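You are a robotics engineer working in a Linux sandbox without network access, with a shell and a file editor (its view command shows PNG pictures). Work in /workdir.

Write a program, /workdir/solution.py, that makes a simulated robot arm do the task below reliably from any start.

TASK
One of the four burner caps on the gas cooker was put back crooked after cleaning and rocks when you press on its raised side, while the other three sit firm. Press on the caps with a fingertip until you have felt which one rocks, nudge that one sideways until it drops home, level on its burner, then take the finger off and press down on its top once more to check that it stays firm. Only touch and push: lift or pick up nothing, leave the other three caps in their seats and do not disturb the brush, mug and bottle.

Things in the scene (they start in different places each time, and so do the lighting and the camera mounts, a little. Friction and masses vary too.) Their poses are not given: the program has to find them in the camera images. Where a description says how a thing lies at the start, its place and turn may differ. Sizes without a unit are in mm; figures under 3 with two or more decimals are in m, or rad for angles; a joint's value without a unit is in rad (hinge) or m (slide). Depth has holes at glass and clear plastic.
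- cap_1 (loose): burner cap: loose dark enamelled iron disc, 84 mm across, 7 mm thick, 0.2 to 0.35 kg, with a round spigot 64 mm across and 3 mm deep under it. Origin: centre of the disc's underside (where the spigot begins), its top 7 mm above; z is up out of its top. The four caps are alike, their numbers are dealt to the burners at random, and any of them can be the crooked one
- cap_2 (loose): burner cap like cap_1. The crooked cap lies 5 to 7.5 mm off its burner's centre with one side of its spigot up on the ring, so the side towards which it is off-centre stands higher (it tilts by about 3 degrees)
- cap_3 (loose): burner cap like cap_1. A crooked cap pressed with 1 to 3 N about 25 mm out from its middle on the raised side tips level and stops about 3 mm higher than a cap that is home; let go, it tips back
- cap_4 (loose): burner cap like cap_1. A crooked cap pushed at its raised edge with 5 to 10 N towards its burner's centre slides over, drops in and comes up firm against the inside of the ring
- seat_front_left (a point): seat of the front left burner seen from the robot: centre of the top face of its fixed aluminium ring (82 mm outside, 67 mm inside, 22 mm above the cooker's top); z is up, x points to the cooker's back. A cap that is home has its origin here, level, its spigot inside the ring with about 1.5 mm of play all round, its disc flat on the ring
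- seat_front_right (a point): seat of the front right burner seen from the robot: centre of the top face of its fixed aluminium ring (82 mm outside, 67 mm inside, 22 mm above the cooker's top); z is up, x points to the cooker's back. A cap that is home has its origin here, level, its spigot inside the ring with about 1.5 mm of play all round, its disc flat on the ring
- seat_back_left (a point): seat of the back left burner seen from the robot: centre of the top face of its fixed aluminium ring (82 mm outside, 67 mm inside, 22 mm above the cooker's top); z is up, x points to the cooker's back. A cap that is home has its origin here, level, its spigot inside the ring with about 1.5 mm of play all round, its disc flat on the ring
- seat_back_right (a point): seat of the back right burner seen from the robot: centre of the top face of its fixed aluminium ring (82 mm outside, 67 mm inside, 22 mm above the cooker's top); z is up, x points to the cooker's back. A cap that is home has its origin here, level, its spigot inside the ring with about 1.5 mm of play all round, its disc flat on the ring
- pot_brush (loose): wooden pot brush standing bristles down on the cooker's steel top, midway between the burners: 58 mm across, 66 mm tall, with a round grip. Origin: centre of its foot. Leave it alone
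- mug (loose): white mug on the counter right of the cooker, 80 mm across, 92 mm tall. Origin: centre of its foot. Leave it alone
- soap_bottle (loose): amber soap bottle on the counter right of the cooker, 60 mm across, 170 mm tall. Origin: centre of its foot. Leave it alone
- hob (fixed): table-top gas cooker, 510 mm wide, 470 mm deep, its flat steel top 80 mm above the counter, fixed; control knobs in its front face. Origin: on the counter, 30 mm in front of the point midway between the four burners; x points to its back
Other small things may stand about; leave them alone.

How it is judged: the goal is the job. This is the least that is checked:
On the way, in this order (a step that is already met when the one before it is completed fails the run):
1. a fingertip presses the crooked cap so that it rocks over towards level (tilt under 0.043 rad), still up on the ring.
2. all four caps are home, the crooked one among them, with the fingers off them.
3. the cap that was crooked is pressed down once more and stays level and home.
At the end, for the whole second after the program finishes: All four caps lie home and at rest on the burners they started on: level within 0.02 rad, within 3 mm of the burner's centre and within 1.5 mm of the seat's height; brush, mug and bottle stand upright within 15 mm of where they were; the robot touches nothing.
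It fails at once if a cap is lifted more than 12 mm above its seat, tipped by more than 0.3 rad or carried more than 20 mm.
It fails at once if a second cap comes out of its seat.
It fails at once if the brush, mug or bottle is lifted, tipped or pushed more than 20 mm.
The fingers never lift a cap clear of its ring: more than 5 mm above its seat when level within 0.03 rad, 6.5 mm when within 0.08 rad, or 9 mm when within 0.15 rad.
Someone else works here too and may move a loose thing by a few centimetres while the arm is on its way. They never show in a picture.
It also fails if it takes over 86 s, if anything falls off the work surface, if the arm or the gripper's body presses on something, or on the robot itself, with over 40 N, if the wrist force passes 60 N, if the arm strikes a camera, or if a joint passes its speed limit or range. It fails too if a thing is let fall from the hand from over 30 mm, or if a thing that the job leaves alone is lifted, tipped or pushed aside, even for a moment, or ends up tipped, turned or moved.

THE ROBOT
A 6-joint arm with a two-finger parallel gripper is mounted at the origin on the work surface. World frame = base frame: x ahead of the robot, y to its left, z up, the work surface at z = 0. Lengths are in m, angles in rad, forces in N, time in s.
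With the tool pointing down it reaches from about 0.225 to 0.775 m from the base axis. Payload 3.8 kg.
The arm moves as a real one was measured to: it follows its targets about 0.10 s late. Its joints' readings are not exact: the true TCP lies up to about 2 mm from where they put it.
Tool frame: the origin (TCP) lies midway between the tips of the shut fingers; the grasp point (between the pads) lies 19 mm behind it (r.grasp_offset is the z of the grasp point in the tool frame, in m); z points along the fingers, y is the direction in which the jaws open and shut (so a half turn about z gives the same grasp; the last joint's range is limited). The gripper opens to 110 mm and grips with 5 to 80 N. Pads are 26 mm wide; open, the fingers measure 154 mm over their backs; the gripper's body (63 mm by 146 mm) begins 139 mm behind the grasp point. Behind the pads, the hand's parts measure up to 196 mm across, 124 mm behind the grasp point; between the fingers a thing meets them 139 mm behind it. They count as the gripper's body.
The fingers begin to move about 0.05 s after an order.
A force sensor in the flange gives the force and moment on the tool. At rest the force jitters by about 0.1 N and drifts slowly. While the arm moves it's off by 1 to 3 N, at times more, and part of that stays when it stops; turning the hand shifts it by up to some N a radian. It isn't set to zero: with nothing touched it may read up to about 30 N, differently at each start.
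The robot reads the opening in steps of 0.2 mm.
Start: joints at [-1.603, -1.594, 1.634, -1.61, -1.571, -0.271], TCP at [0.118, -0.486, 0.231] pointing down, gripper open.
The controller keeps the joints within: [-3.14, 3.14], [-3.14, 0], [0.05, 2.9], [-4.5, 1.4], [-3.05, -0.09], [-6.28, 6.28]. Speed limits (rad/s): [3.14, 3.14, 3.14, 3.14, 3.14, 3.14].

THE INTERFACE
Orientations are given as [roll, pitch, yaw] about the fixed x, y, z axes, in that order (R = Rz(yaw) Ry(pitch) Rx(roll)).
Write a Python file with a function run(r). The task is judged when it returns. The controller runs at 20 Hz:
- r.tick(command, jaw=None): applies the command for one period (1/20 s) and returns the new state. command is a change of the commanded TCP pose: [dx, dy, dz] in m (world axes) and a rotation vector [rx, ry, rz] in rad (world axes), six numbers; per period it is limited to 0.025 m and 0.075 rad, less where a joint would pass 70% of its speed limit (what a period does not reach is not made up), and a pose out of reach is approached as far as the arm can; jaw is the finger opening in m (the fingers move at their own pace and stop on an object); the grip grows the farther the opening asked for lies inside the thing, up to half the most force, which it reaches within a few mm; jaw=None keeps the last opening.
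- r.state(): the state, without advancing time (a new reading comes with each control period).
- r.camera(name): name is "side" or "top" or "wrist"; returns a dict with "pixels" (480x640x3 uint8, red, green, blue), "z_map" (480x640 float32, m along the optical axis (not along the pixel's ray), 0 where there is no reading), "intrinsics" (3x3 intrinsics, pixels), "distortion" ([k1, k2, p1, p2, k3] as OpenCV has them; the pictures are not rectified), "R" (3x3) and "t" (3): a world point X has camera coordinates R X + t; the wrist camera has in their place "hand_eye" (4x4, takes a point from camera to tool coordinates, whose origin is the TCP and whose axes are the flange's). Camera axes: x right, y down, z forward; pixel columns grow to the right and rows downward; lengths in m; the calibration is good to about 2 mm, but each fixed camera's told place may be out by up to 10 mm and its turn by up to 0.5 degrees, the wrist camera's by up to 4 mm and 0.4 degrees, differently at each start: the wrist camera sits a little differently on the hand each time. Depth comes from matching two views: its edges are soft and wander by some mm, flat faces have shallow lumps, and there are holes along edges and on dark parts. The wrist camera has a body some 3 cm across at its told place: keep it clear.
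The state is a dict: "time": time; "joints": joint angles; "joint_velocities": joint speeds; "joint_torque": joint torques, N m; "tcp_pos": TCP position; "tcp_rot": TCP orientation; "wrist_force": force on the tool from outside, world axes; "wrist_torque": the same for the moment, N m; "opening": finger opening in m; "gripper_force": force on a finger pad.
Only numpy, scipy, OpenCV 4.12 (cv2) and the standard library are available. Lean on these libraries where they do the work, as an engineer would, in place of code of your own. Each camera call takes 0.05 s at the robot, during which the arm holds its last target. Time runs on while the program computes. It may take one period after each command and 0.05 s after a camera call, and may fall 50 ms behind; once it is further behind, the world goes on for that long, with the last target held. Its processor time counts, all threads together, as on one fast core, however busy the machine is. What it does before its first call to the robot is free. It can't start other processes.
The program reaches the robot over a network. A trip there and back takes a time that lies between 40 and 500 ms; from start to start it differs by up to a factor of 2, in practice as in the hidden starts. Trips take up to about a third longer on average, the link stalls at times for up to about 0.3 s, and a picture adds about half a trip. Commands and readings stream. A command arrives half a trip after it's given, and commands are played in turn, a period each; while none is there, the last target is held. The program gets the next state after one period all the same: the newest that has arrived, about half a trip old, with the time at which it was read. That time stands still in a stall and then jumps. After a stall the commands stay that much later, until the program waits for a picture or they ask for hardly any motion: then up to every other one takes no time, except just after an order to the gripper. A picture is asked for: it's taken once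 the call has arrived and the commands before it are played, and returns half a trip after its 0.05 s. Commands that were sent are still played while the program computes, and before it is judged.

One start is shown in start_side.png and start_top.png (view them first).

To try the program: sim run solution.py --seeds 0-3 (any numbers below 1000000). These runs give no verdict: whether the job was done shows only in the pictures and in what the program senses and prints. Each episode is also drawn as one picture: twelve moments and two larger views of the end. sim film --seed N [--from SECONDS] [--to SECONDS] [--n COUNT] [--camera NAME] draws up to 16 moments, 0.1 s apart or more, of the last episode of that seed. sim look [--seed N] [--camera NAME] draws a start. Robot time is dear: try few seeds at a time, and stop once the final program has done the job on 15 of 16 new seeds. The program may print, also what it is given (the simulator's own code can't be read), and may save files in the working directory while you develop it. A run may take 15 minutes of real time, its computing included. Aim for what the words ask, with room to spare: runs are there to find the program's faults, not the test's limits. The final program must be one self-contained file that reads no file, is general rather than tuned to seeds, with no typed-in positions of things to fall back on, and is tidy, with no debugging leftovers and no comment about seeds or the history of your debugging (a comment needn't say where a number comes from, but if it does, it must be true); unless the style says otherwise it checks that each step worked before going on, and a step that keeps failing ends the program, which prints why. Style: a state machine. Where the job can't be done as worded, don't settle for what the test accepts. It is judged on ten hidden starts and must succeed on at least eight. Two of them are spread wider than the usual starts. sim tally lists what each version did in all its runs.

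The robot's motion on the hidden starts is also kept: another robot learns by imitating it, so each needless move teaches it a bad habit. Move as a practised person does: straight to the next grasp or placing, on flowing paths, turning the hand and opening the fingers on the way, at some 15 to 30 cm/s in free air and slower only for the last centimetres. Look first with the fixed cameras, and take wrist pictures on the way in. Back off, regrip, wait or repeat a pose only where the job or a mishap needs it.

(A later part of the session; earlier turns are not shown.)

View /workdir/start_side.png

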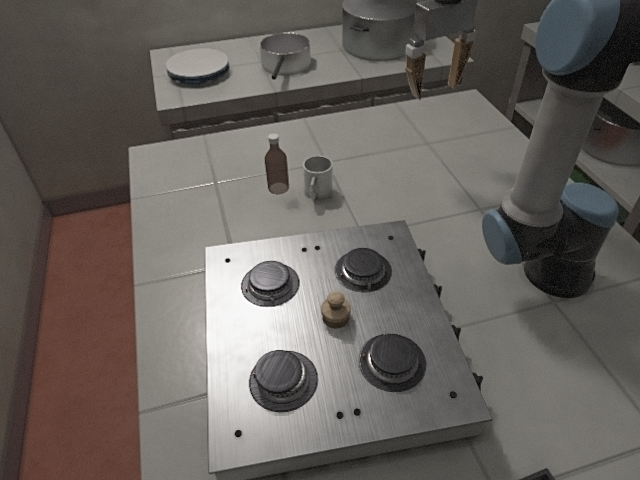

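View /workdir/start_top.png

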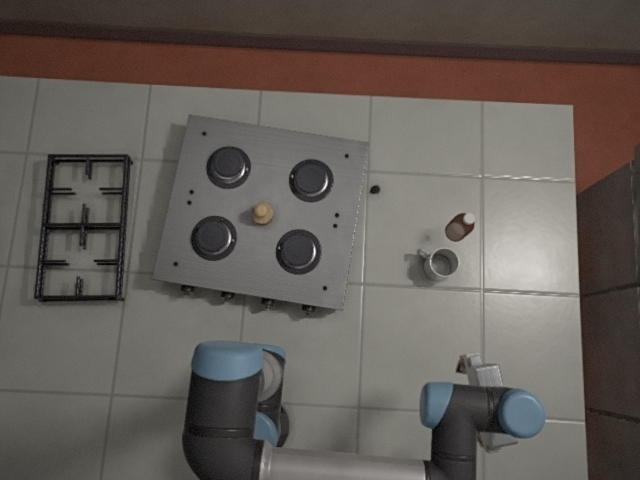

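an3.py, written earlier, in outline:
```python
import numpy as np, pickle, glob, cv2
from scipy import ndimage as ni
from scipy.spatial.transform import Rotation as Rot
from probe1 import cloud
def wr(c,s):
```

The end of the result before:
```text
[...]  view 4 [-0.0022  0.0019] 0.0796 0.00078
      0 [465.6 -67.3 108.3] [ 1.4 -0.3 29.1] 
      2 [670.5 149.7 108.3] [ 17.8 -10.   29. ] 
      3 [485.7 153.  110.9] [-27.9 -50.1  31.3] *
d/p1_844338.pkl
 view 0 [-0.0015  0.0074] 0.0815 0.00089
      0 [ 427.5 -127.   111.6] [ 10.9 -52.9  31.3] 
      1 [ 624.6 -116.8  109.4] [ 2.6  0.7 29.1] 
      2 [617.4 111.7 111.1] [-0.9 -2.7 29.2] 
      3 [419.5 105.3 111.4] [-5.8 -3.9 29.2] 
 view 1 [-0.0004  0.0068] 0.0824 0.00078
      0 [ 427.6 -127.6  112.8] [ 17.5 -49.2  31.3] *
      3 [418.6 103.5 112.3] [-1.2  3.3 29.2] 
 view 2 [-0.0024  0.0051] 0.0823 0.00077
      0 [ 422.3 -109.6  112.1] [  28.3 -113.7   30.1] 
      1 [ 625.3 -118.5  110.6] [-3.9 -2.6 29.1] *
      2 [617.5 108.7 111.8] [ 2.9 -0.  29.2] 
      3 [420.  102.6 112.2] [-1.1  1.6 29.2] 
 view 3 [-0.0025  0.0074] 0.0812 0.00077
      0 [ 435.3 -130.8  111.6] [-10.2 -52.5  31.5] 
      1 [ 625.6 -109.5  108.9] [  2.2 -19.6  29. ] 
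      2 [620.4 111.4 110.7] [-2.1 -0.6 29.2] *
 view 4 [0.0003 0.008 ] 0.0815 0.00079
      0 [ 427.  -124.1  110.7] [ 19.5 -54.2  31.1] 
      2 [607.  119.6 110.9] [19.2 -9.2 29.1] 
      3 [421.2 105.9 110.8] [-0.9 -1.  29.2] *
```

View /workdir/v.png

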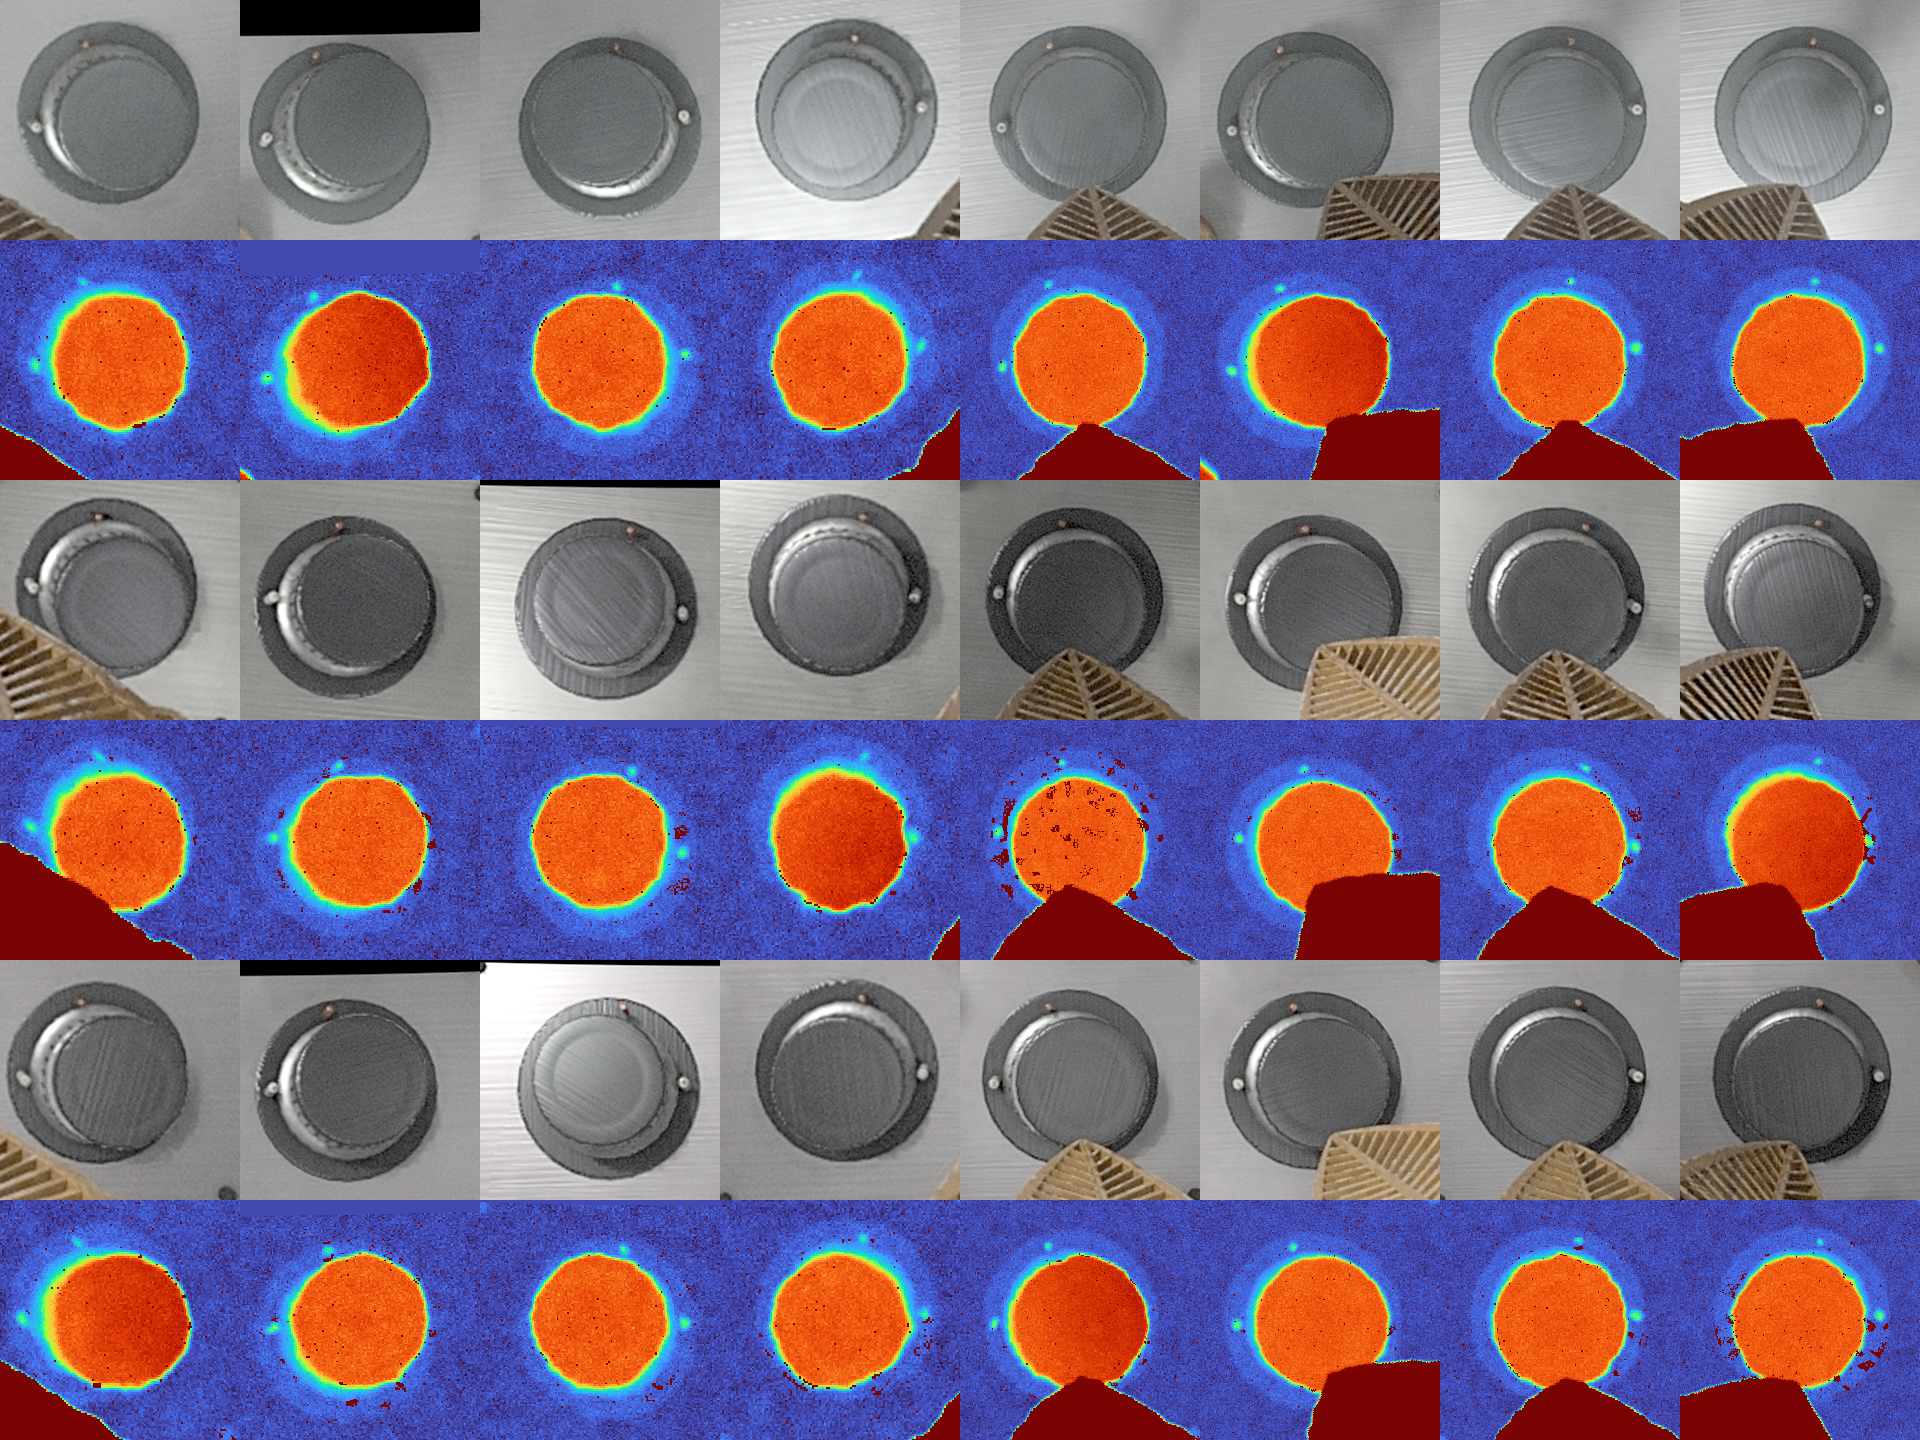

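```bash
cd /workdir; cat > an4.py <<'E'
from an3 import *
for f in sorted(glob.glob('d/p1*')):
    o=pickle.load(open(f,'rb'));print(f);L=o['log']
    print([ (round(s['time'],2),round(s['opening'],3),round(s['gripper_force'],2)) for t,q,s in L[:40:3]])
    print('max pad in free air',max(s['gripper_force'] for t,q,s in L[40:] if t in('go','hold')))
    for tag in('0','2'):
        i0=[i for i,l in enumerate(L) if l[0]=='down'+tag][0];f0=np.mean([l[2]['wrist_force'] for l in L[i0-4:i0]],0)
        print([(round(s['tcp_pos'][2]*1e3,2).item(),round(s['gripper_force'],2),round((s['wrist_force']-f0)[2],1).item()) for t,q,s in L if t in('down'+tag,'stay'+tag) and s['gripper_force']>0][:9])
    T=np.array([l[2]['time'] for l in L]);print('stalls',np.diff(T)[np.diff(T)>.09].round(2))
    w=o['w'][1];c=dict(w[2]);M=np.linalg.inv(c['hand_eye']);c['R']=M[:3,:3];c['t']=M[:3,3];P=cloud(c)[ni.binary_erosion(ni.binary_closing((c['z_map']>0)&(c['z_map']<.245)),iterations=2)&(c['z_map']>0)]
    P=P[(abs(P[:,0])<.03)&(abs(P[:,1])<.06)]
    for z in(0,-.005,-.01,-.02,-.03,-.04,-.06,-.08):
        m=abs(P[:,2]-z)<.002
        if m.sum():print(z,(np.percentile(P[m,0],[50])*1e3).round(1),(np.percentile(P[m,1],[1,99])*1e3).round(1))
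    for i in range(4):
        w=o['w'][i+1];c=wr(w[2],w[3]);W=cloud(c);b=o['B'][i];m=(np.linalg.norm(W[...,:2]-b[:2],axis=-1)<.06)&(abs(W[...,2]-.11)<.005);p=W[m].mean(0)
        d=np.linalg.norm(W[...,:2]-p[:2],axis=-1);m=(d>.05)&(d<.062)&(c['z_map']>0);m[250:]=0;print('pin below top',round(p[2]-np.sort(W[m][:,2])[-3],4))
E
python3 an4.py; sim film --seed 2 --from 10 --to 11 --n 2 --camera side
```

View /workdir/pics/film_7_2.png

```text
d/p1_269678.pkl
[(0.28, 0.111, 0.0), (0.42, 0.085, 0.0), (0.57, 0.02, 0.0), (0.72, 0.001, 0.0), (0.88, 0.001, 0.0), (1.02, 0.001, 0.0), (1.18, 0.001, 0.0), (1.32, 0.001, 0.0), (1.47, 0.001, 0.0), (1.62, 0.001, 0.0), (1.77, 0.001, 0.0), (1.93, 0.001, 0.0), (2.08, 0.001, 0.0), (2.23, 0.001, 0.0)]
max pad in free air 0.0
[(109.4, 0.06, 0.2), (109.24, 0.74, 2.0), (109.1, 1.46, 3.3), (108.96, 2.39, 5.1), (108.85, 3.21, 6.6), (108.75, 4.0, 8.1), (108.7, 4.33, 8.7), (108.7, 4.27, 9.0), (108.71, 4.24, 8.7)]
[(109.47, 0.16, -0.1), (109.3, 0.86, 1.3), (109.2, 1.43, 2.4), (109.11, 1.92, 3.7), (109.02, 2.53, 4.5), (108.9, 3.25, 6.3), (108.84, 3.77, 7.3), (108.78, 4.18, 8.3), (108.79, 4.11, 8.4)]
stalls [0.19 0.17 0.17 0.16 0.17 0.18 0.18 0.17 0.1  0.19]
-0.005 [-10.3] [6.3 6.3]
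-0.01 [-10.2] [-1.3 10.3]
-0.02 [-10.2] [-5.2 15.1]
-0.03 [-10.2] [-11.6  18.4]
-0.04 [-10.1] [-16.4  24.5]
-0.06 [-10.7] [-21.8  30.3]
-0.08 [-10.6] [-29.9  38.2]
pin below top 0.0143
pin below top 0.0151
pin below top 0.0146
pin below top 0.0137
d/p1_69300.pkl
[(0.4, 0.111, 0.0), (0.55, 0.085, 0.0), (0.7, 0.024, 0.0), (0.85, 0.001, 0.0), (1.0, 0.001, 0.0), (1.15, 0.001, 0.0), (1.3, 0.001, 0.0), (1.45, 0.001, 0.0), (1.6, 0.001, 0.0), (1.75, 0.001, 0.0), (1.89, 0.001, 0.0), (2.05, 0.001, 0.0), (2.19, 0.001, 0.0), (2.35, 0.001, 0.0)]
max pad in free air 0.0
[(109.41, 0.05, 0.1), (109.24, 0.74, 1.6), (109.1, 1.46, 3.3), (108.98, 2.26, 4.7), (108.9, 2.79, 5.2), (108.77, 3.74, 7.6), (108.67, 4.52, 9.0), (108.58, 5.28, 10.4), (108.54, 5.63, 11.2)]
[(109.54, 0.16, 0.2), (109.39, 0.75, 1.9), (109.28, 1.25, 2.4), (109.2, 1.78, 3.3), (109.11, 2.34, 4.7), (109.03, 2.82, 5.4), (108.95, 3.35, 6.1), (108.87, 3.88, 7.8), (108.8, 4.33, 8.1)]
stalls [0.19 0.28 0.2  0.19 0.14 0.21 0.18 0.2  0.19 0.19 0.2  0.22]
-0.005 [-9.] [-4.4  3.5]
-0.01 [-9.] [-5.8  5. ]
-0.02 [-9.] [-12.4  10.1]
-0.03 [-8.8] [-14.9  16.9]
-0.04 [-8.5] [-21.4  20.4]
-0.06 [-9.1] [-26.5  28.8]
-0.08 [-9.2] [-36.4  37.2]
pin below top 0.0139
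pin below top 0.0163
pin below top 0.0147
pin below top 0.019
d/p1_844338.pkl
[(0.33, 0.111, 0.0), (0.47, 0.091, 0.0), (0.62, 0.031, 0.0), (0.78, 0.001, 0.0), (0.93, 0.001, 0.0), (1.07, 0.001, 0.0), (1.23, 0.001, 0.0), (1.38, 0.001, 0.0), (1.52, 0.001, 0.0), (1.68, 0.001, 0.0), (1.82, 0.001, 0.0), (1.98, 0.001, 0.0), (2.12, 0.001, 0.0), (2.27, 0.001, 0.0)]
max pad in free air 0.0
[(111.57, 0.02, -0.4), (111.35, 0.29, 0.8), (111.16, 0.83, 1.5), (110.99, 1.57, 3.1), (110.88, 2.15, 4.2), (110.73, 3.02, 6.0), (110.62, 3.68, 7.2), (110.53, 4.34, 9.0), (110.5, 4.55, 9.2)]
[(109.47, 0.05, 0.2), (109.33, 0.59, 1.3), (109.21, 1.17, 2.2), (109.1, 1.79, 3.8), (109.01, 2.43, 5.2), (108.91, 3.07, 6.6), (108.82, 3.73, 8.1), (108.75, 4.24, 8.7), (108.75, 4.22, 9.0)]
stalls [0.22 0.2  0.2  0.22 0.09 0.27 0.1  0.22 0.2  0.43 0.22]
-0.005 [-11.8] [1.7 2.2]
-0.01 [-11.6] [-3.2  5.8]
-0.02 [-12.] [-8.1 13.8]
-0.03 [-11.9] [-13.3  15.8]
-0.04 [-11.7] [-18.4  20.4]
-0.06 [-12.] [-26.4  27.4]
-0.08 [-12.4] [-34.3  32.7]
pin below top 0.0161
pin below top 0.014
pin below top 0.0142
pin below top 0.0143
picture: /workdir/pics/part_0_2.png
```

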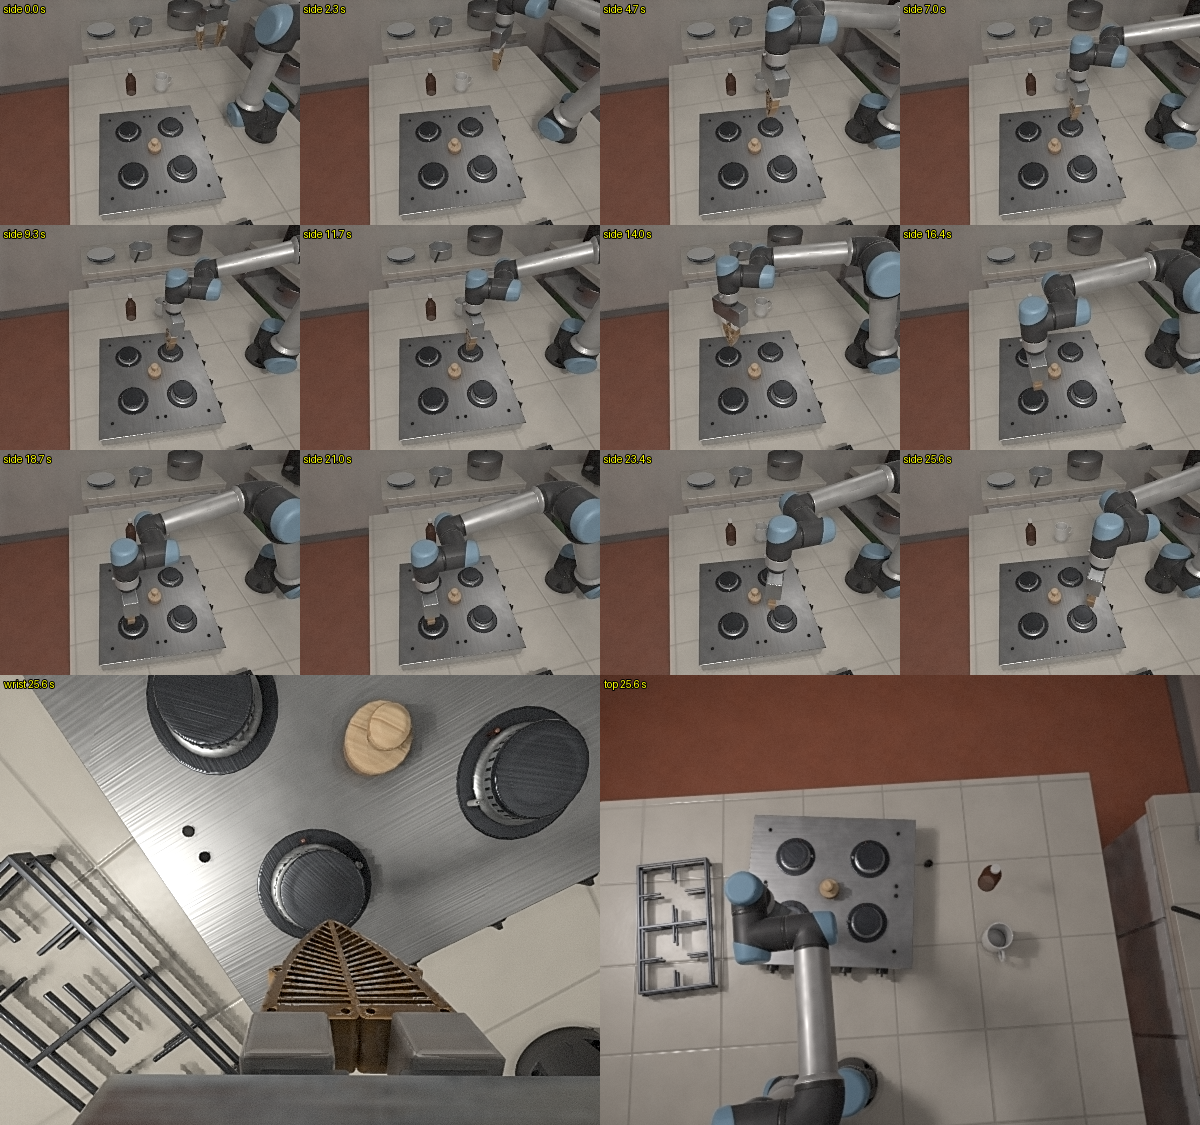

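```bash
cd /workdir; cat > solution.py <<'E'
"""Find the burner cap that rocks, nudge it home and check that it sits firm.

SURVEY    the fixed cameras find the four burners
APPROACH  the hand flies in over the cooker
INSPECT   a wrist picture gives each cap's place and slope: which to press, and where
PRESS     a fingertip presses the likeliest cap and feels whether it rocks
NUDGE     the fingertip pushes the raised edge until the cap comes up firm
CHECK     the finger comes off and presses again: the cap must be lower and not give
LEAVE     the hand rises, and a last picture must show the cap level
"""
from collections import Counter
from dataclasses import dataclass
from enum import Enum, auto

import cv2
import numpy as np
from scipy import ndimage
from scipy.interpolate import BSpline
from scipy.spatial.transform import Rotation

# The scene (m)
HOB_TOP = 0.080
CAP_TOP = HOB_TOP + 0.022 + 0.007   # of a cap that is home
CAP_RADIUS = 0.042
SPIGOT_DEPTH = 0.003
BRUSH_TOP = HOB_TOP + 0.066
BRUSH_RADIUS = 0.029

# The shut fingers form a wedge whose edge runs along the tool's x axis (m)
TIP_HALF_WIDTH = 0.013
WEDGE_AT_CAP = 0.005        # half its thickness where it meets the raised edge
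WEDGE_AT_BRUSH = 0.009      # the same where it would meet the brush

# Motion (m, rad, s)
PERIOD = 0.05
TRAVEL_SPEED = 0.28
HOP_SPEED = 0.08
ACCELERATION = 0.6
TURN_RATE = 1.2
CLEAR_HEIGHT = BRUSH_TOP + 0.035
OVERVIEW_HEIGHT = 0.28
UP = np.array([0.0, 0.0, 1.0])

# Touch (m, N)
PRESS_RADIUS = 0.027        # from the cap's middle
NUDGE_DEPTH = 0.0045        # of the fingertip below the top of a cap that is home
TOUCH_FORCE = 0.08
ROCK_FORCE = 2.4
CHECK_FORCE = 3.5
NUDGE_FORCE = 6.0
BUMP_FORCE = 15.0
ROCK_GIVE = 0.0006          # a cap that yields more than this under the finger rocks
LEVEL_SLOPE = 0.022         # a cap that looks steeper than this looks crooked

MAX_VISITS = 4              # to any one state


class Abort(Exception):
    """The job cannot go on."""


def unit(v):
    return v / max(np.linalg.norm(v), 1e-12)


def at(xy, z):
    return np.array([xy[0], xy[1], z])


def tool_axes(yaw):
    """The x and y axes of the downward tool, in the world's xy plane."""
    return np.array([np.cos(yaw), np.sin(yaw)]), np.array([np.sin(yaw), -np.cos(yaw)])


# ---------------------------------------------------------------- seeing

@dataclass
class Cap:
    centre: np.ndarray      # xy
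    height: float           # of its top, at the centre
    slope: np.ndarray       # gradient of its top

    @property
    def raised_side(self):
        return unit(self.slope)

    @property
    def tilt(self):
        return np.linalg.norm(self.slope)

    @property
    def looks_home(self):
        return self.tilt < LEVEL_SLOPE and self.height < CAP_TOP + SPIGOT_DEPTH / 2


def levelled_cloud(picture, rotation, origin):
    """A picture's points in the world, set true on the cooker's top (none if that is unseen)."""
    depth = picture["z_map"]
    rows, cols = np.nonzero((depth > 0) & (depth < 2.0))
    if not len(rows):
        return np.empty((0, 3))
    pixels = np.column_stack([cols, rows]).astype(np.float32)[:, None]
    rays = cv2.undistortPoints(pixels, picture["intrinsics"], picture["distortion"])[:, 0]
    z = depth[rows, cols][:, None]
    points = np.hstack([rays * z, z]) @ rotation.T + origin

    mask = np.zeros(depth.shape, bool)
    mask[rows, cols] = ((np.abs(points[:, 2] - HOB_TOP) < 0.022)
                        & (np.hypot(points[:, 0], points[:, 1]) < 1.1))
    labels = ndimage.label(mask)[0][rows, cols]
    if np.count_nonzero(labels) < 5000:
        return np.empty((0, 3))
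    top = points[labels == np.bincount(labels[labels > 0]).argmax()][::7]
    design = np.column_stack([top[:, :2], np.ones(len(top))])
    flat = np.ones(len(top), bool)
    for _ in range(4):
        plane = np.linalg.lstsq(design[flat], top[flat, 2], rcond=None)[0]
        error = np.abs(design @ plane - top[:, 2])
        flat = error <= 3 * np.median(error)

    turn = Rotation.from_rotvec([-plane[1], plane[0], 0.0]).as_matrix()
    drop = (turn @ (top[flat].mean(axis=0) - origin))[2]
    return (points - origin) @ turn.T + at(origin, HOB_TOP - drop)


def find_discs(points, low, high, radius, count, min_fill):
    """Centres of up to `count` discs that are filled with points between two heights."""
    cell, cells, corner = 0.004, 550, -1.1
    xy = points[(points[:, 2] > low) & (points[:, 2] < high), :2]
    edges = corner + cell * np.arange(cells + 1)
    filled = (np.histogram2d(xy[:, 0], xy[:, 1], bins=[edges, edges])[0] > 0).astype(np.float32)
    size = 2 * round(radius / cell) + 1
    disc = cv2.getStructuringElement(cv2.MORPH_ELLIPSE, (size, size)).astype(np.float32)
    fill = cv2.GaussianBlur(cv2.filter2D(filled, -1, disc / disc.sum()), (0, 0), 1.0)
    centres = []
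    while len(centres) < count and fill.max() > min_fill:
        i, j = np.unravel_index(fill.argmax(), fill.shape)
        centres.append(corner + cell * (np.array([i, j]) + 0.5))
        cv2.circle(fill, (int(j), int(i)), size, 0.0, -1)
    return np.array(centres)


def find_burners(points):
    """The four burners (front right, back right, back left, front left), or None."""
    points = points[(points[:, 0] > 0.2) & (np.hypot(points[:, 0], points[:, 1]) < 0.95)]
    centres = find_discs(points, CAP_TOP - 0.010, CAP_TOP + 0.012, CAP_RADIUS, 4, 0.4)
    if len(centres) < 4:
        return None
    spokes = centres - centres.mean(axis=0)
    if np.ptp(np.linalg.norm(spokes, axis=1)) > 0.025:      # not a rectangle
        return None
    return centres[np.argsort(np.arctan2(spokes[:, 1], spokes[:, 0]))]


def find_brush(points, middle):
    """Where the brush's grip is, or None."""
    points = points[points[:, 2] > BRUSH_TOP - 0.015]
    points = points[np.linalg.norm(points[:, :2] - middle, axis=1) < 0.14]
    grips = find_discs(points, BRUSH_TOP - 0.015, BRUSH_TOP + 0.005, 0.014, 1, 0.6)
    return grips[0] if len(grips) else None


def measure_cap(points, guess):
    """The cap near `guess` from the outline and plane of its top, or None if it is not all seen."""
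    points = points[np.abs(points[:, 2] - CAP_TOP - 0.002) < 0.008]
    centre, plane = guess, np.array([0.0, 0.0, CAP_TOP])
    design = np.column_stack([points[:, :2], np.ones(len(points))])
    for slack, band in ((0.016, 0.005), (0.008, 0.004), (0.004, 0.003)):
        on_top = np.abs(design @ plane - points[:, 2]) < band
        on_top &= np.linalg.norm(points[:, :2] - centre, axis=1) < CAP_RADIUS + slack
        if on_top.sum() < 200:
            return None
        outline = cv2.moments(cv2.convexHull((1000 * points[on_top, :2]).astype(np.float32)))
        centre = np.array([outline["m10"], outline["m01"]]) / outline["m00"] / 1000
        inner = on_top & (np.linalg.norm(points[:, :2] - centre, axis=1) < CAP_RADIUS - 0.007)
        plane = np.linalg.lstsq(design[inner], points[inner, 2], rcond=None)[0]
    if outline["m00"] < 0.85 * np.pi * (1000 * CAP_RADIUS) ** 2:
        return None
    return Cap(centre, plane @ at(centre, 1.0), plane[:2])


# ---------------------------------------------------------------- moving and feeling

@dataclass
class Contact:
    position: np.ndarray    # of the fingertip once the force was reached
    give: float             # its travel from the first touch until then


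class Arm:
    """The robot with its tool pointing down; keeps track of the commanded pose."""

    def __init__(self, robot):
        self.robot = robot
        self.state = robot.state()
        self.target = np.array(self.state["tcp_pos"], float)
        self.yaw = self.state["tcp_rot"][2] % (2 * np.pi)
        self.fresh = True

    @property
    def position(self):
        return np.asarray(self.state["tcp_pos"])

    @property
    def finger_force(self):
        """The load on the shut fingers; the pad reading is that of one of the two."""
        return 2 * self.state["gripper_force"]

    def command(self, target, yaw, jaw=None):
        before = self.state["time"]
        self.state = self.robot.tick([*(target - self.target), 0.0, 0.0, yaw - self.yaw], jaw=jaw)
        self.target, self.yaw = target, yaw
        self.fresh = self.state["time"] > before

    def hold(self, seconds):
        for _ in range(round(seconds / PERIOD)):
            self.command(self.target, self.yaw)

    def look(self):
        """The wrist camera's points, taken with the arm at rest."""
        self.hold(0.1)
        picture = self.robot.camera("wrist")
        self.state = self.robot.state()
        tool = Rotation.from_euler("xyz", self.state["tcp_rot"]).as_matrix()
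        eye = picture["hand_eye"]
        return levelled_cloud(picture, tool @ eye[:3, :3], tool @ eye[:3, 3] + self.position)

    def glide(self, corners, speed, yaw=None, jaw=None, land=False):
        """One flowing move that rounds the corners and ends on the last; `land` eases its end."""
        corners = np.array([self.target, *corners])
        degree = min(2, len(corners) - 1)
        knots = np.r_[[0] * degree, np.linspace(0, 1, len(corners) - degree + 1), [1] * degree]
        path = BSpline(knots, corners, degree)(np.linspace(0, 1, 400))
        steps = np.linalg.norm(np.diff(path, axis=0), axis=1) + 1e-9
        gone = np.r_[0, np.cumsum(steps)]
        left = gone[-1] - gone
        pace = np.clip(np.sqrt(2 * ACCELERATION * np.minimum(gone, left)), 0.005, speed)
        if land:
            pace = np.minimum(pace, 0.012 + 6 * left)
        times = np.r_[0, np.cumsum(2 * steps / (pace[1:] + pace[:-1]))]

        first_yaw = self.yaw
        turn = 0.0 if yaw is None else yaw - first_yaw
        ticks = int(np.ceil(max(times[-1], 1.5 * abs(turn) / TURN_RATE) / PERIOD))
        unloaded = np.array(self.state["wrist_force"])
        for tick in range(1, ticks + 1):
            u = tick / ticks
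            point = np.array([np.interp(u * times[-1], times, axis) for axis in path.T])
            self.command(point, first_yaw + turn * u * u * (3 - 2 * u), jaw if tick == 1 else None)
            jolt = self.state["wrist_force"] - unloaded
            unloaded += 0.1 * jolt      # follows the sensor's slow drift
            if max(np.linalg.norm(jolt), self.finger_force) > BUMP_FORCE:
                raise Abort("the hand bumped into something on its way")

    def feel(self, direction, force, reach, speed, gain):
        """Creep on until the fingertip meets `force`; None if it does not within `reach`.

        In contact the speed is `gain` times the force still missing. The target waits
        whenever the readings stall or the arm falls behind, so it cannot run into the cap.
        """
        start = self.target
        last_free, first_touch = self.position, None
        deadline = self.state["time"] + 12.0
        while (self.target - start) @ direction < reach and self.state["time"] < deadline:
            load = self.finger_force
            if first_touch is None and load < TOUCH_FORCE:
                last_free = self.position
            elif first_touch is None:
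                first_touch = (last_free + self.position) / 2
            if load >= force:
                return Contact(self.position, (self.position - first_touch) @ direction)
            pace = speed if first_touch is None else min(speed, gain * (1.25 * force - load))
            lead = (self.target - self.position) @ direction
            if not self.fresh or lead > 0.25 * speed + 0.4 * gain * load:
                pace = 0.0
            self.command(self.target + direction * pace * PERIOD, self.yaw)
        return None

    def escape(self):
        """Rise straight up, off whatever the fingers touch."""
        while self.target[2] < CLEAR_HEIGHT:
            self.command(self.target + UP * HOP_SPEED * PERIOD, self.yaw)


# ---------------------------------------------------------------- the job

class State(Enum):
    SURVEY = auto()
    APPROACH = auto()
    INSPECT = auto()
    PRESS = auto()
    NUDGE = auto()
    CHECK = auto()
    LEAVE = auto()
    DONE = auto()


class Job:
    """One method for each state; each returns the next state."""

    def __init__(self, robot):
        self.robot = robot
        self.arm = Arm(robot)
        self.burners = None
        self.brush = None
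        self.unseen = []            # burners whose cap the wrist camera has yet to measure
        self.suspects = []          # caps not pressed yet, the likeliest last
        self.cap = None             # the cap being worked on
        self.rocked_height = None   # of the fingertip on the crooked cap, pressed level
        self.firm = False
        self.trouble = ""

    def setback(self, why, state):
        self.trouble = why
        print(why)
        return state

    def survey(self):
        found = []
        for name in ("top", "side"):
            picture = self.robot.camera(name)
            rotation = picture["R"].T
            burners = find_burners(levelled_cloud(picture, rotation, -rotation @ picture["t"]))
            if burners is not None:
                found.append(burners)
        if not found:
            return self.setback("neither fixed camera shows four burners", State.SURVEY)
        self.burners = np.mean(found, axis=0)
        self.unseen = list(self.burners)
        return State.APPROACH

    def approach(self):
        """From over the nearer pair of burners, all four show past the open fingers."""
        front_right, back_right, back_left, front_left = self.burners
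        back = unit(back_right + back_left - front_right - front_left)
        front = min(front_right, front_left, key=lambda b: np.linalg.norm(b - self.arm.target[:2]))
        goal = at(front + 0.05 * back, OVERVIEW_HEIGHT)
        midway = at((self.arm.target + goal) / 2, OVERVIEW_HEIGHT)
        self.arm.glide([midway, goal], TRAVEL_SPEED, yaw=np.pi + np.arctan2(back[1], back[0]))
        return State.INSPECT

    def inspect(self):
        points = self.look()
        caps = [measure_cap(points, burner) for burner in self.unseen]
        self.unseen = [burner for burner, cap in zip(self.unseen, caps) if cap is None]
        self.suspects += [cap for cap in caps if cap is not None]
        self.suspects.sort(key=lambda cap: (not cap.looks_home, cap.tilt))
        print("cap tilts seen (rad):", ", ".join(f"{cap.tilt:.3f}" for cap in self.suspects))
        if self.unseen and all(cap.looks_home for cap in self.suspects):
            self.arm.glide([self.viewpoint(self.unseen[0])], TRAVEL_SPEED)
            self.unseen.append(self.unseen.pop(0))
            return self.setback("the wrist camera does not show every cap", State.INSPECT)
        return State.PRESS

    def press(self):
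        if not self.suspects:
            raise Abort("none of the caps was felt to rock")
        cap = self.cap = self.suspects.pop()
        spot = cap.centre + PRESS_RADIUS * cap.raised_side
        self.swoop(at(spot, cap.height + PRESS_RADIUS * cap.tilt + 0.0035))
        contact = self.arm.feel(-UP, ROCK_FORCE, reach=0.011, speed=0.004, gain=0.00045)
        if contact is None:
            raise Abort("the fingertip met no cap where one was seen")
        print(f"pressed the cap at {cap.centre.round(3)}: it gave {1000 * contact.give:.1f} mm")
        if contact.give < ROCK_GIVE:
            if not cap.looks_home:
                self.unseen.append(cap.centre)
                self.rise()
                return self.setback("the cap looks crooked but did not rock", State.INSPECT)
            return self.setback("the cap pressed sits firm", State.PRESS)
        self.rocked_height = contact.position[2]
        self.look()     # the brush may have been moved to where the finger goes next
        return State.NUDGE

    def nudge(self):
        arm, out = self.arm, self.cap.raised_side
        gap = self.room_beside_cap()
        spot = self.cap.centre + (CAP_RADIUS + WEDGE_AT_CAP + gap) * out
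        start = at(spot, self.rocked_height - SPIGOT_DEPTH - NUDGE_DEPTH)
        over = self.rocked_height + 0.011
        if arm.target[2] < over:
            arm.glide([at(arm.target, over), at(spot, over), start], HOP_SPEED, land=True)
        else:
            self.swoop(start)
        contact = arm.feel(at(-out, 0.0), NUDGE_FORCE, reach=gap + 0.020, speed=0.008, gain=0.0012)
        if contact is None:
            return self.setback("the pushed cap did not come up firm", State.LEAVE)
        print(f"nudged it {1000 * contact.give:.1f} mm, until it came up firm")
        return State.CHECK

    def check(self):
        arm, out = self.arm, self.cap.raised_side
        height = self.rocked_height + 0.001
        over = self.rocked_height + 0.009
        if arm.target[2] < over:
            spot = arm.position[:2] - (CAP_RADIUS + WEDGE_AT_CAP / 2 - PRESS_RADIUS) * out
            off = arm.target + at(0.005 * out, 0.0)
            arm.glide([off, at(off, over), at(spot, over), at(spot, height)], HOP_SPEED, land=True)
        else:
            self.swoop(at(self.cap.centre + PRESS_RADIUS * out, height))
        contact = arm.feel(-UP, CHECK_FORCE, reach=0.008, speed=0.003, gain=0.0003)
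        if contact is None:
            return self.setback("the checking press met no cap", State.LEAVE)
        arm.hold(0.4)
        drop = self.rocked_height - contact.position[2]
        print(f"pressed it again: {1000 * drop:.1f} mm lower, it gave {1000 * contact.give:.1f} mm")
        self.firm = drop > 0.7 * SPIGOT_DEPTH and contact.give < ROCK_GIVE
        if not self.firm:
            return self.setback("the cap does not feel home and firm", State.LEAVE)
        return State.LEAVE

    def leave(self):
        self.rise()
        seen = measure_cap(self.look(), self.cap.centre)
        if seen is None:
            return self.setback("the wrist camera does not show the cap", State.LEAVE)
        print(f"its tilt is now {seen.tilt:.3f} rad")
        if not seen.looks_home:
            self.cap, self.firm = seen, False
            return self.setback("the cap is still crooked", State.NUDGE)
        self.cap.centre = seen.centre
        return State.DONE if self.firm else State.CHECK

    def look(self):
        """The wrist camera's points; notes where the brush stands if it shows."""
        points = self.arm.look()
        brush = find_brush(points, self.burners.mean(axis=0))
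        if brush is not None:
            self.brush = brush
        return points

    def viewpoint(self, centre):
        """Where the fingertips just leave a cap in full view of the wrist camera."""
        return at(centre + 0.035 * tool_axes(self.arm.yaw)[0], CLEAR_HEIGHT + 0.015)

    def rise(self):
        """Take the finger up and away to where the cap can be seen."""
        goal = self.viewpoint(self.cap.centre)
        self.arm.glide([at(self.arm.target, goal[2] - 0.02), goal], TRAVEL_SPEED)

    def swoop(self, goal):
        """Over the brush and down to `goal`, shutting the fingers and squaring them to the edge."""
        arm, out = self.arm, self.cap.raised_side
        square = np.arctan2(out[1], out[0]) + np.pi / 2
        yaw = arm.yaw + (square - arm.yaw + np.pi / 2) % np.pi - np.pi / 2
        corners = [at(goal, CLEAR_HEIGHT), goal]
        if arm.target[2] < CLEAR_HEIGHT:
            corners.insert(0, at(arm.target, CLEAR_HEIGHT))
        arm.glide(corners, TRAVEL_SPEED, yaw=yaw, jaw=0.0, land=True)

    def room_beside_cap(self):
        """The gap to leave between finger and raised edge, smaller if the brush stands close."""
        out = self.cap.raised_side
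        for gap in (0.007, 0.005, 0.003, 0.001):
            if self.brush is None:
                return gap
            offset = self.brush - self.cap.centre - (CAP_RADIUS + WEDGE_AT_CAP + gap) * out
            aside = max(abs(offset @ [-out[1], out[0]]) - TIP_HALF_WIDTH, 0.0)
            if np.hypot(offset @ out, aside) > BRUSH_RADIUS + WEDGE_AT_BRUSH + gap:
                return gap
        raise Abort("the brush leaves no room for a finger beside the crooked cap")


def run(r):
    job = Job(r)
    actions = {
        State.SURVEY: job.survey,
        State.APPROACH: job.approach,
        State.INSPECT: job.inspect,
        State.PRESS: job.press,
        State.NUDGE: job.nudge,
        State.CHECK: job.check,
        State.LEAVE: job.leave,
    }
    state, visits = State.SURVEY, Counter()
    try:
        while state is not State.DONE:
            visits[state] += 1
            if visits[state] > MAX_VISITS:
                raise Abort(f"after {MAX_VISITS} tries, {job.trouble}")
            state = actions[state]()
    except Abort as why:
        print(f"stopped in {state.name}: {why}")
        job.arm.escape()
    else:
        print("done: the cap that rocked is home, level and firm")
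E
cat > wrap.txt <<'E'

_run=run
_J=Job
class Job(_J):
    def __init__(s,r):
        super().__init__(r); r.job=s
    def look(s):
        p=super().look(); print('   [t %.1f brush %s rel %s]'%(s.arm.state['time'],find_brush(p,s.burners.mean(0)),None if s.brush is None else (s.brush-s.burners.mean(0)).round(3))); return p
for _n in 'survey approach inspect press nudge check leave'.split():
    def _mk(n):
        def f(s):
            s.robot.tag=n; x=getattr(_J,n)(s)
            if n=='press': s.robot.caps.append((s.cap.centre.copy(),s.cap.height,s.cap.slope)); print('   [raised dir %.0f deg, h %.1f, rocked z %s]'%(np.degrees(np.arctan2(*s.cap.slope[::-1])),s.cap.height*1e3,s.rocked_height))
            return x
        return f
    setattr(Job,_n,_mk(_n))
class _P:
    def __init__(s,r): s.r=r;s.log=[];s.pics=[];s.tag='';s.caps=[];s.q=np.array(r.state()['tcp_pos'])
    def state(s): return s.r.state()
    def camera(s,n):
        c=s.r.camera(n);s.pics.append((n,c,s.r.state()));return c
    def tick(s,c,jaw=None):
        st=s.r.tick(c,jaw=jaw);s.q=s.q+c[:3];s.log.append((s.tag,s.q,st));return st
def run(r):
    import pickle
    name='d/r_%d.pkl'%(abs(r.state()['wrist_force'][0])*1e5);print(name)
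    p=_P(r)
    try:_run(p)
    finally: pickle.dump(dict(log=p.log,pics=p.pics,caps=p.caps,burners=p.job.burners),open(name,'wb'))
E
cat > off.py <<'E'
import pickle,glob,time
from solution import *
np.set_printoptions(suppress=True,linewidth=200)
for f in sorted(glob.glob('d/p1*')):
    o=pickle.load(open(f,'rb'))
    for n in('top','side'):
        c=o[n];t=time.process_time();B=find_burners(levelled_cloud(c,c['R'].T,-c['R'].T@c['t']));print(n,B.ravel(),time.process_time()-t)
    for w in o['w'][:3]:
        c,s=w[2],w[3];T=Rotation.from_euler('xyz',s['tcp_rot']).as_matrix();e=c['hand_eye'];t=time.process_time()
        P=levelled_cloud(c,T@e[:3,:3],T@e[:3,3]+s['tcp_pos'])
        print([None if k is None else (np.r_[k.centre,k.height,k.slope]*1e3).round(1).tolist() for k in [measure_cap(P,b) for b in B]],find_brush(P,B.mean(0)),time.process_time()-t)
E
OMP_NUM_THREADS=1 python3 off.py
```

```text
top [ 0.466 -0.106  0.666 -0.086  0.638  0.138  0.446  0.118] 0.06372709599999998
side [ 0.47  -0.114  0.67  -0.098  0.646  0.134  0.446  0.114] 0.06559054399999997
[[473.1, -108.3, 109.0, 1.9, -0.3], [671.8, -90.3, 111.0, 15.7, -54.3], [643.8, 141.6, 109.0, -1.5, 1.2], [446.1, 117.6, 109.1, -3.1, 0.4]] [ 0.582 -0.002] 0.08844797599999998
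[[470.3, -108.9, 109.0, 0.7, -1.8], None, None, [444.3, 118.6, 109.1, 0.7, 0.2]] [0.582 0.002] 0.08351653800000003
[None, [668.4, -93.7, 111.1, 14.0, -49.1], [641.5, 138.5, 108.9, 2.4, 2.4], [443.1, 115.4, 109.0, 0.7, -2.8]] [ 0.578 -0.002] 0.08535972699999994
top [ 0.474 -0.074  0.67  -0.098  0.69   0.13   0.494  0.15 ] 0.05870876700000005
side [ 0.47  -0.066  0.666 -0.086  0.69   0.142  0.49   0.158] 0.054325448999999915
[[462.4, -71.2, 109.2, -0.1, -0.8], [661.8, -89.8, 109.0, -3.9, -2.3], [682.4, 138.4, 108.9, 2.6, -1.2], [481.2, 151.1, 111.2, -22.6, -48.7]] [0.57  0.034] 0.08973653799999992
[[463.4, -71.5, 109.1, -3.7, 0.3], None, None, [480.9, 152.2, 111.2, -24.3, -51.0]] [0.57  0.038] 0.082665867
[None, [664.1, -91.0, 109.0, -3.6, -2.6], [682.1, 136.0, 109.1, 0.5, -1.0], [480.8, 149.2, 111.2, -27.8, -51.2]] [0.566 0.034] 0.09302771300000012
top [ 0.43  -0.13   0.63  -0.126  0.622  0.102  0.426  0.102] 0.053100560000000074
side [ 0.426 -0.122  0.622 -0.118  0.618  0.114  0.418  0.11 ] 0.049253001000000074
[[426.7, -130.6, 111.2, 12.2, -52.4], [624.9, -120.9, 109.0, 2.6, 0.5], [617.8, 109.4, 109.1, -0.8, -3.3], [418.6, 103.2, 109.1, -4.0, -3.8]] [0.51  0.002] 0.07750505000000008
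[[424.9, -129.4, 111.2, 17.6, -49.7], None, None, [417.1, 103.7, 109.1, -1.7, 3.0]] [0.51  0.002] 0.08447230800000005
[None, [623.8, -121.5, 109.0, -1.3, -1.8], [616.9, 108.5, 109.1, 3.1, -0.1], [417.6, 102.3, 109.1, -0.4, 0.8]] [0.506 0.002] 0.09722805199999995
```

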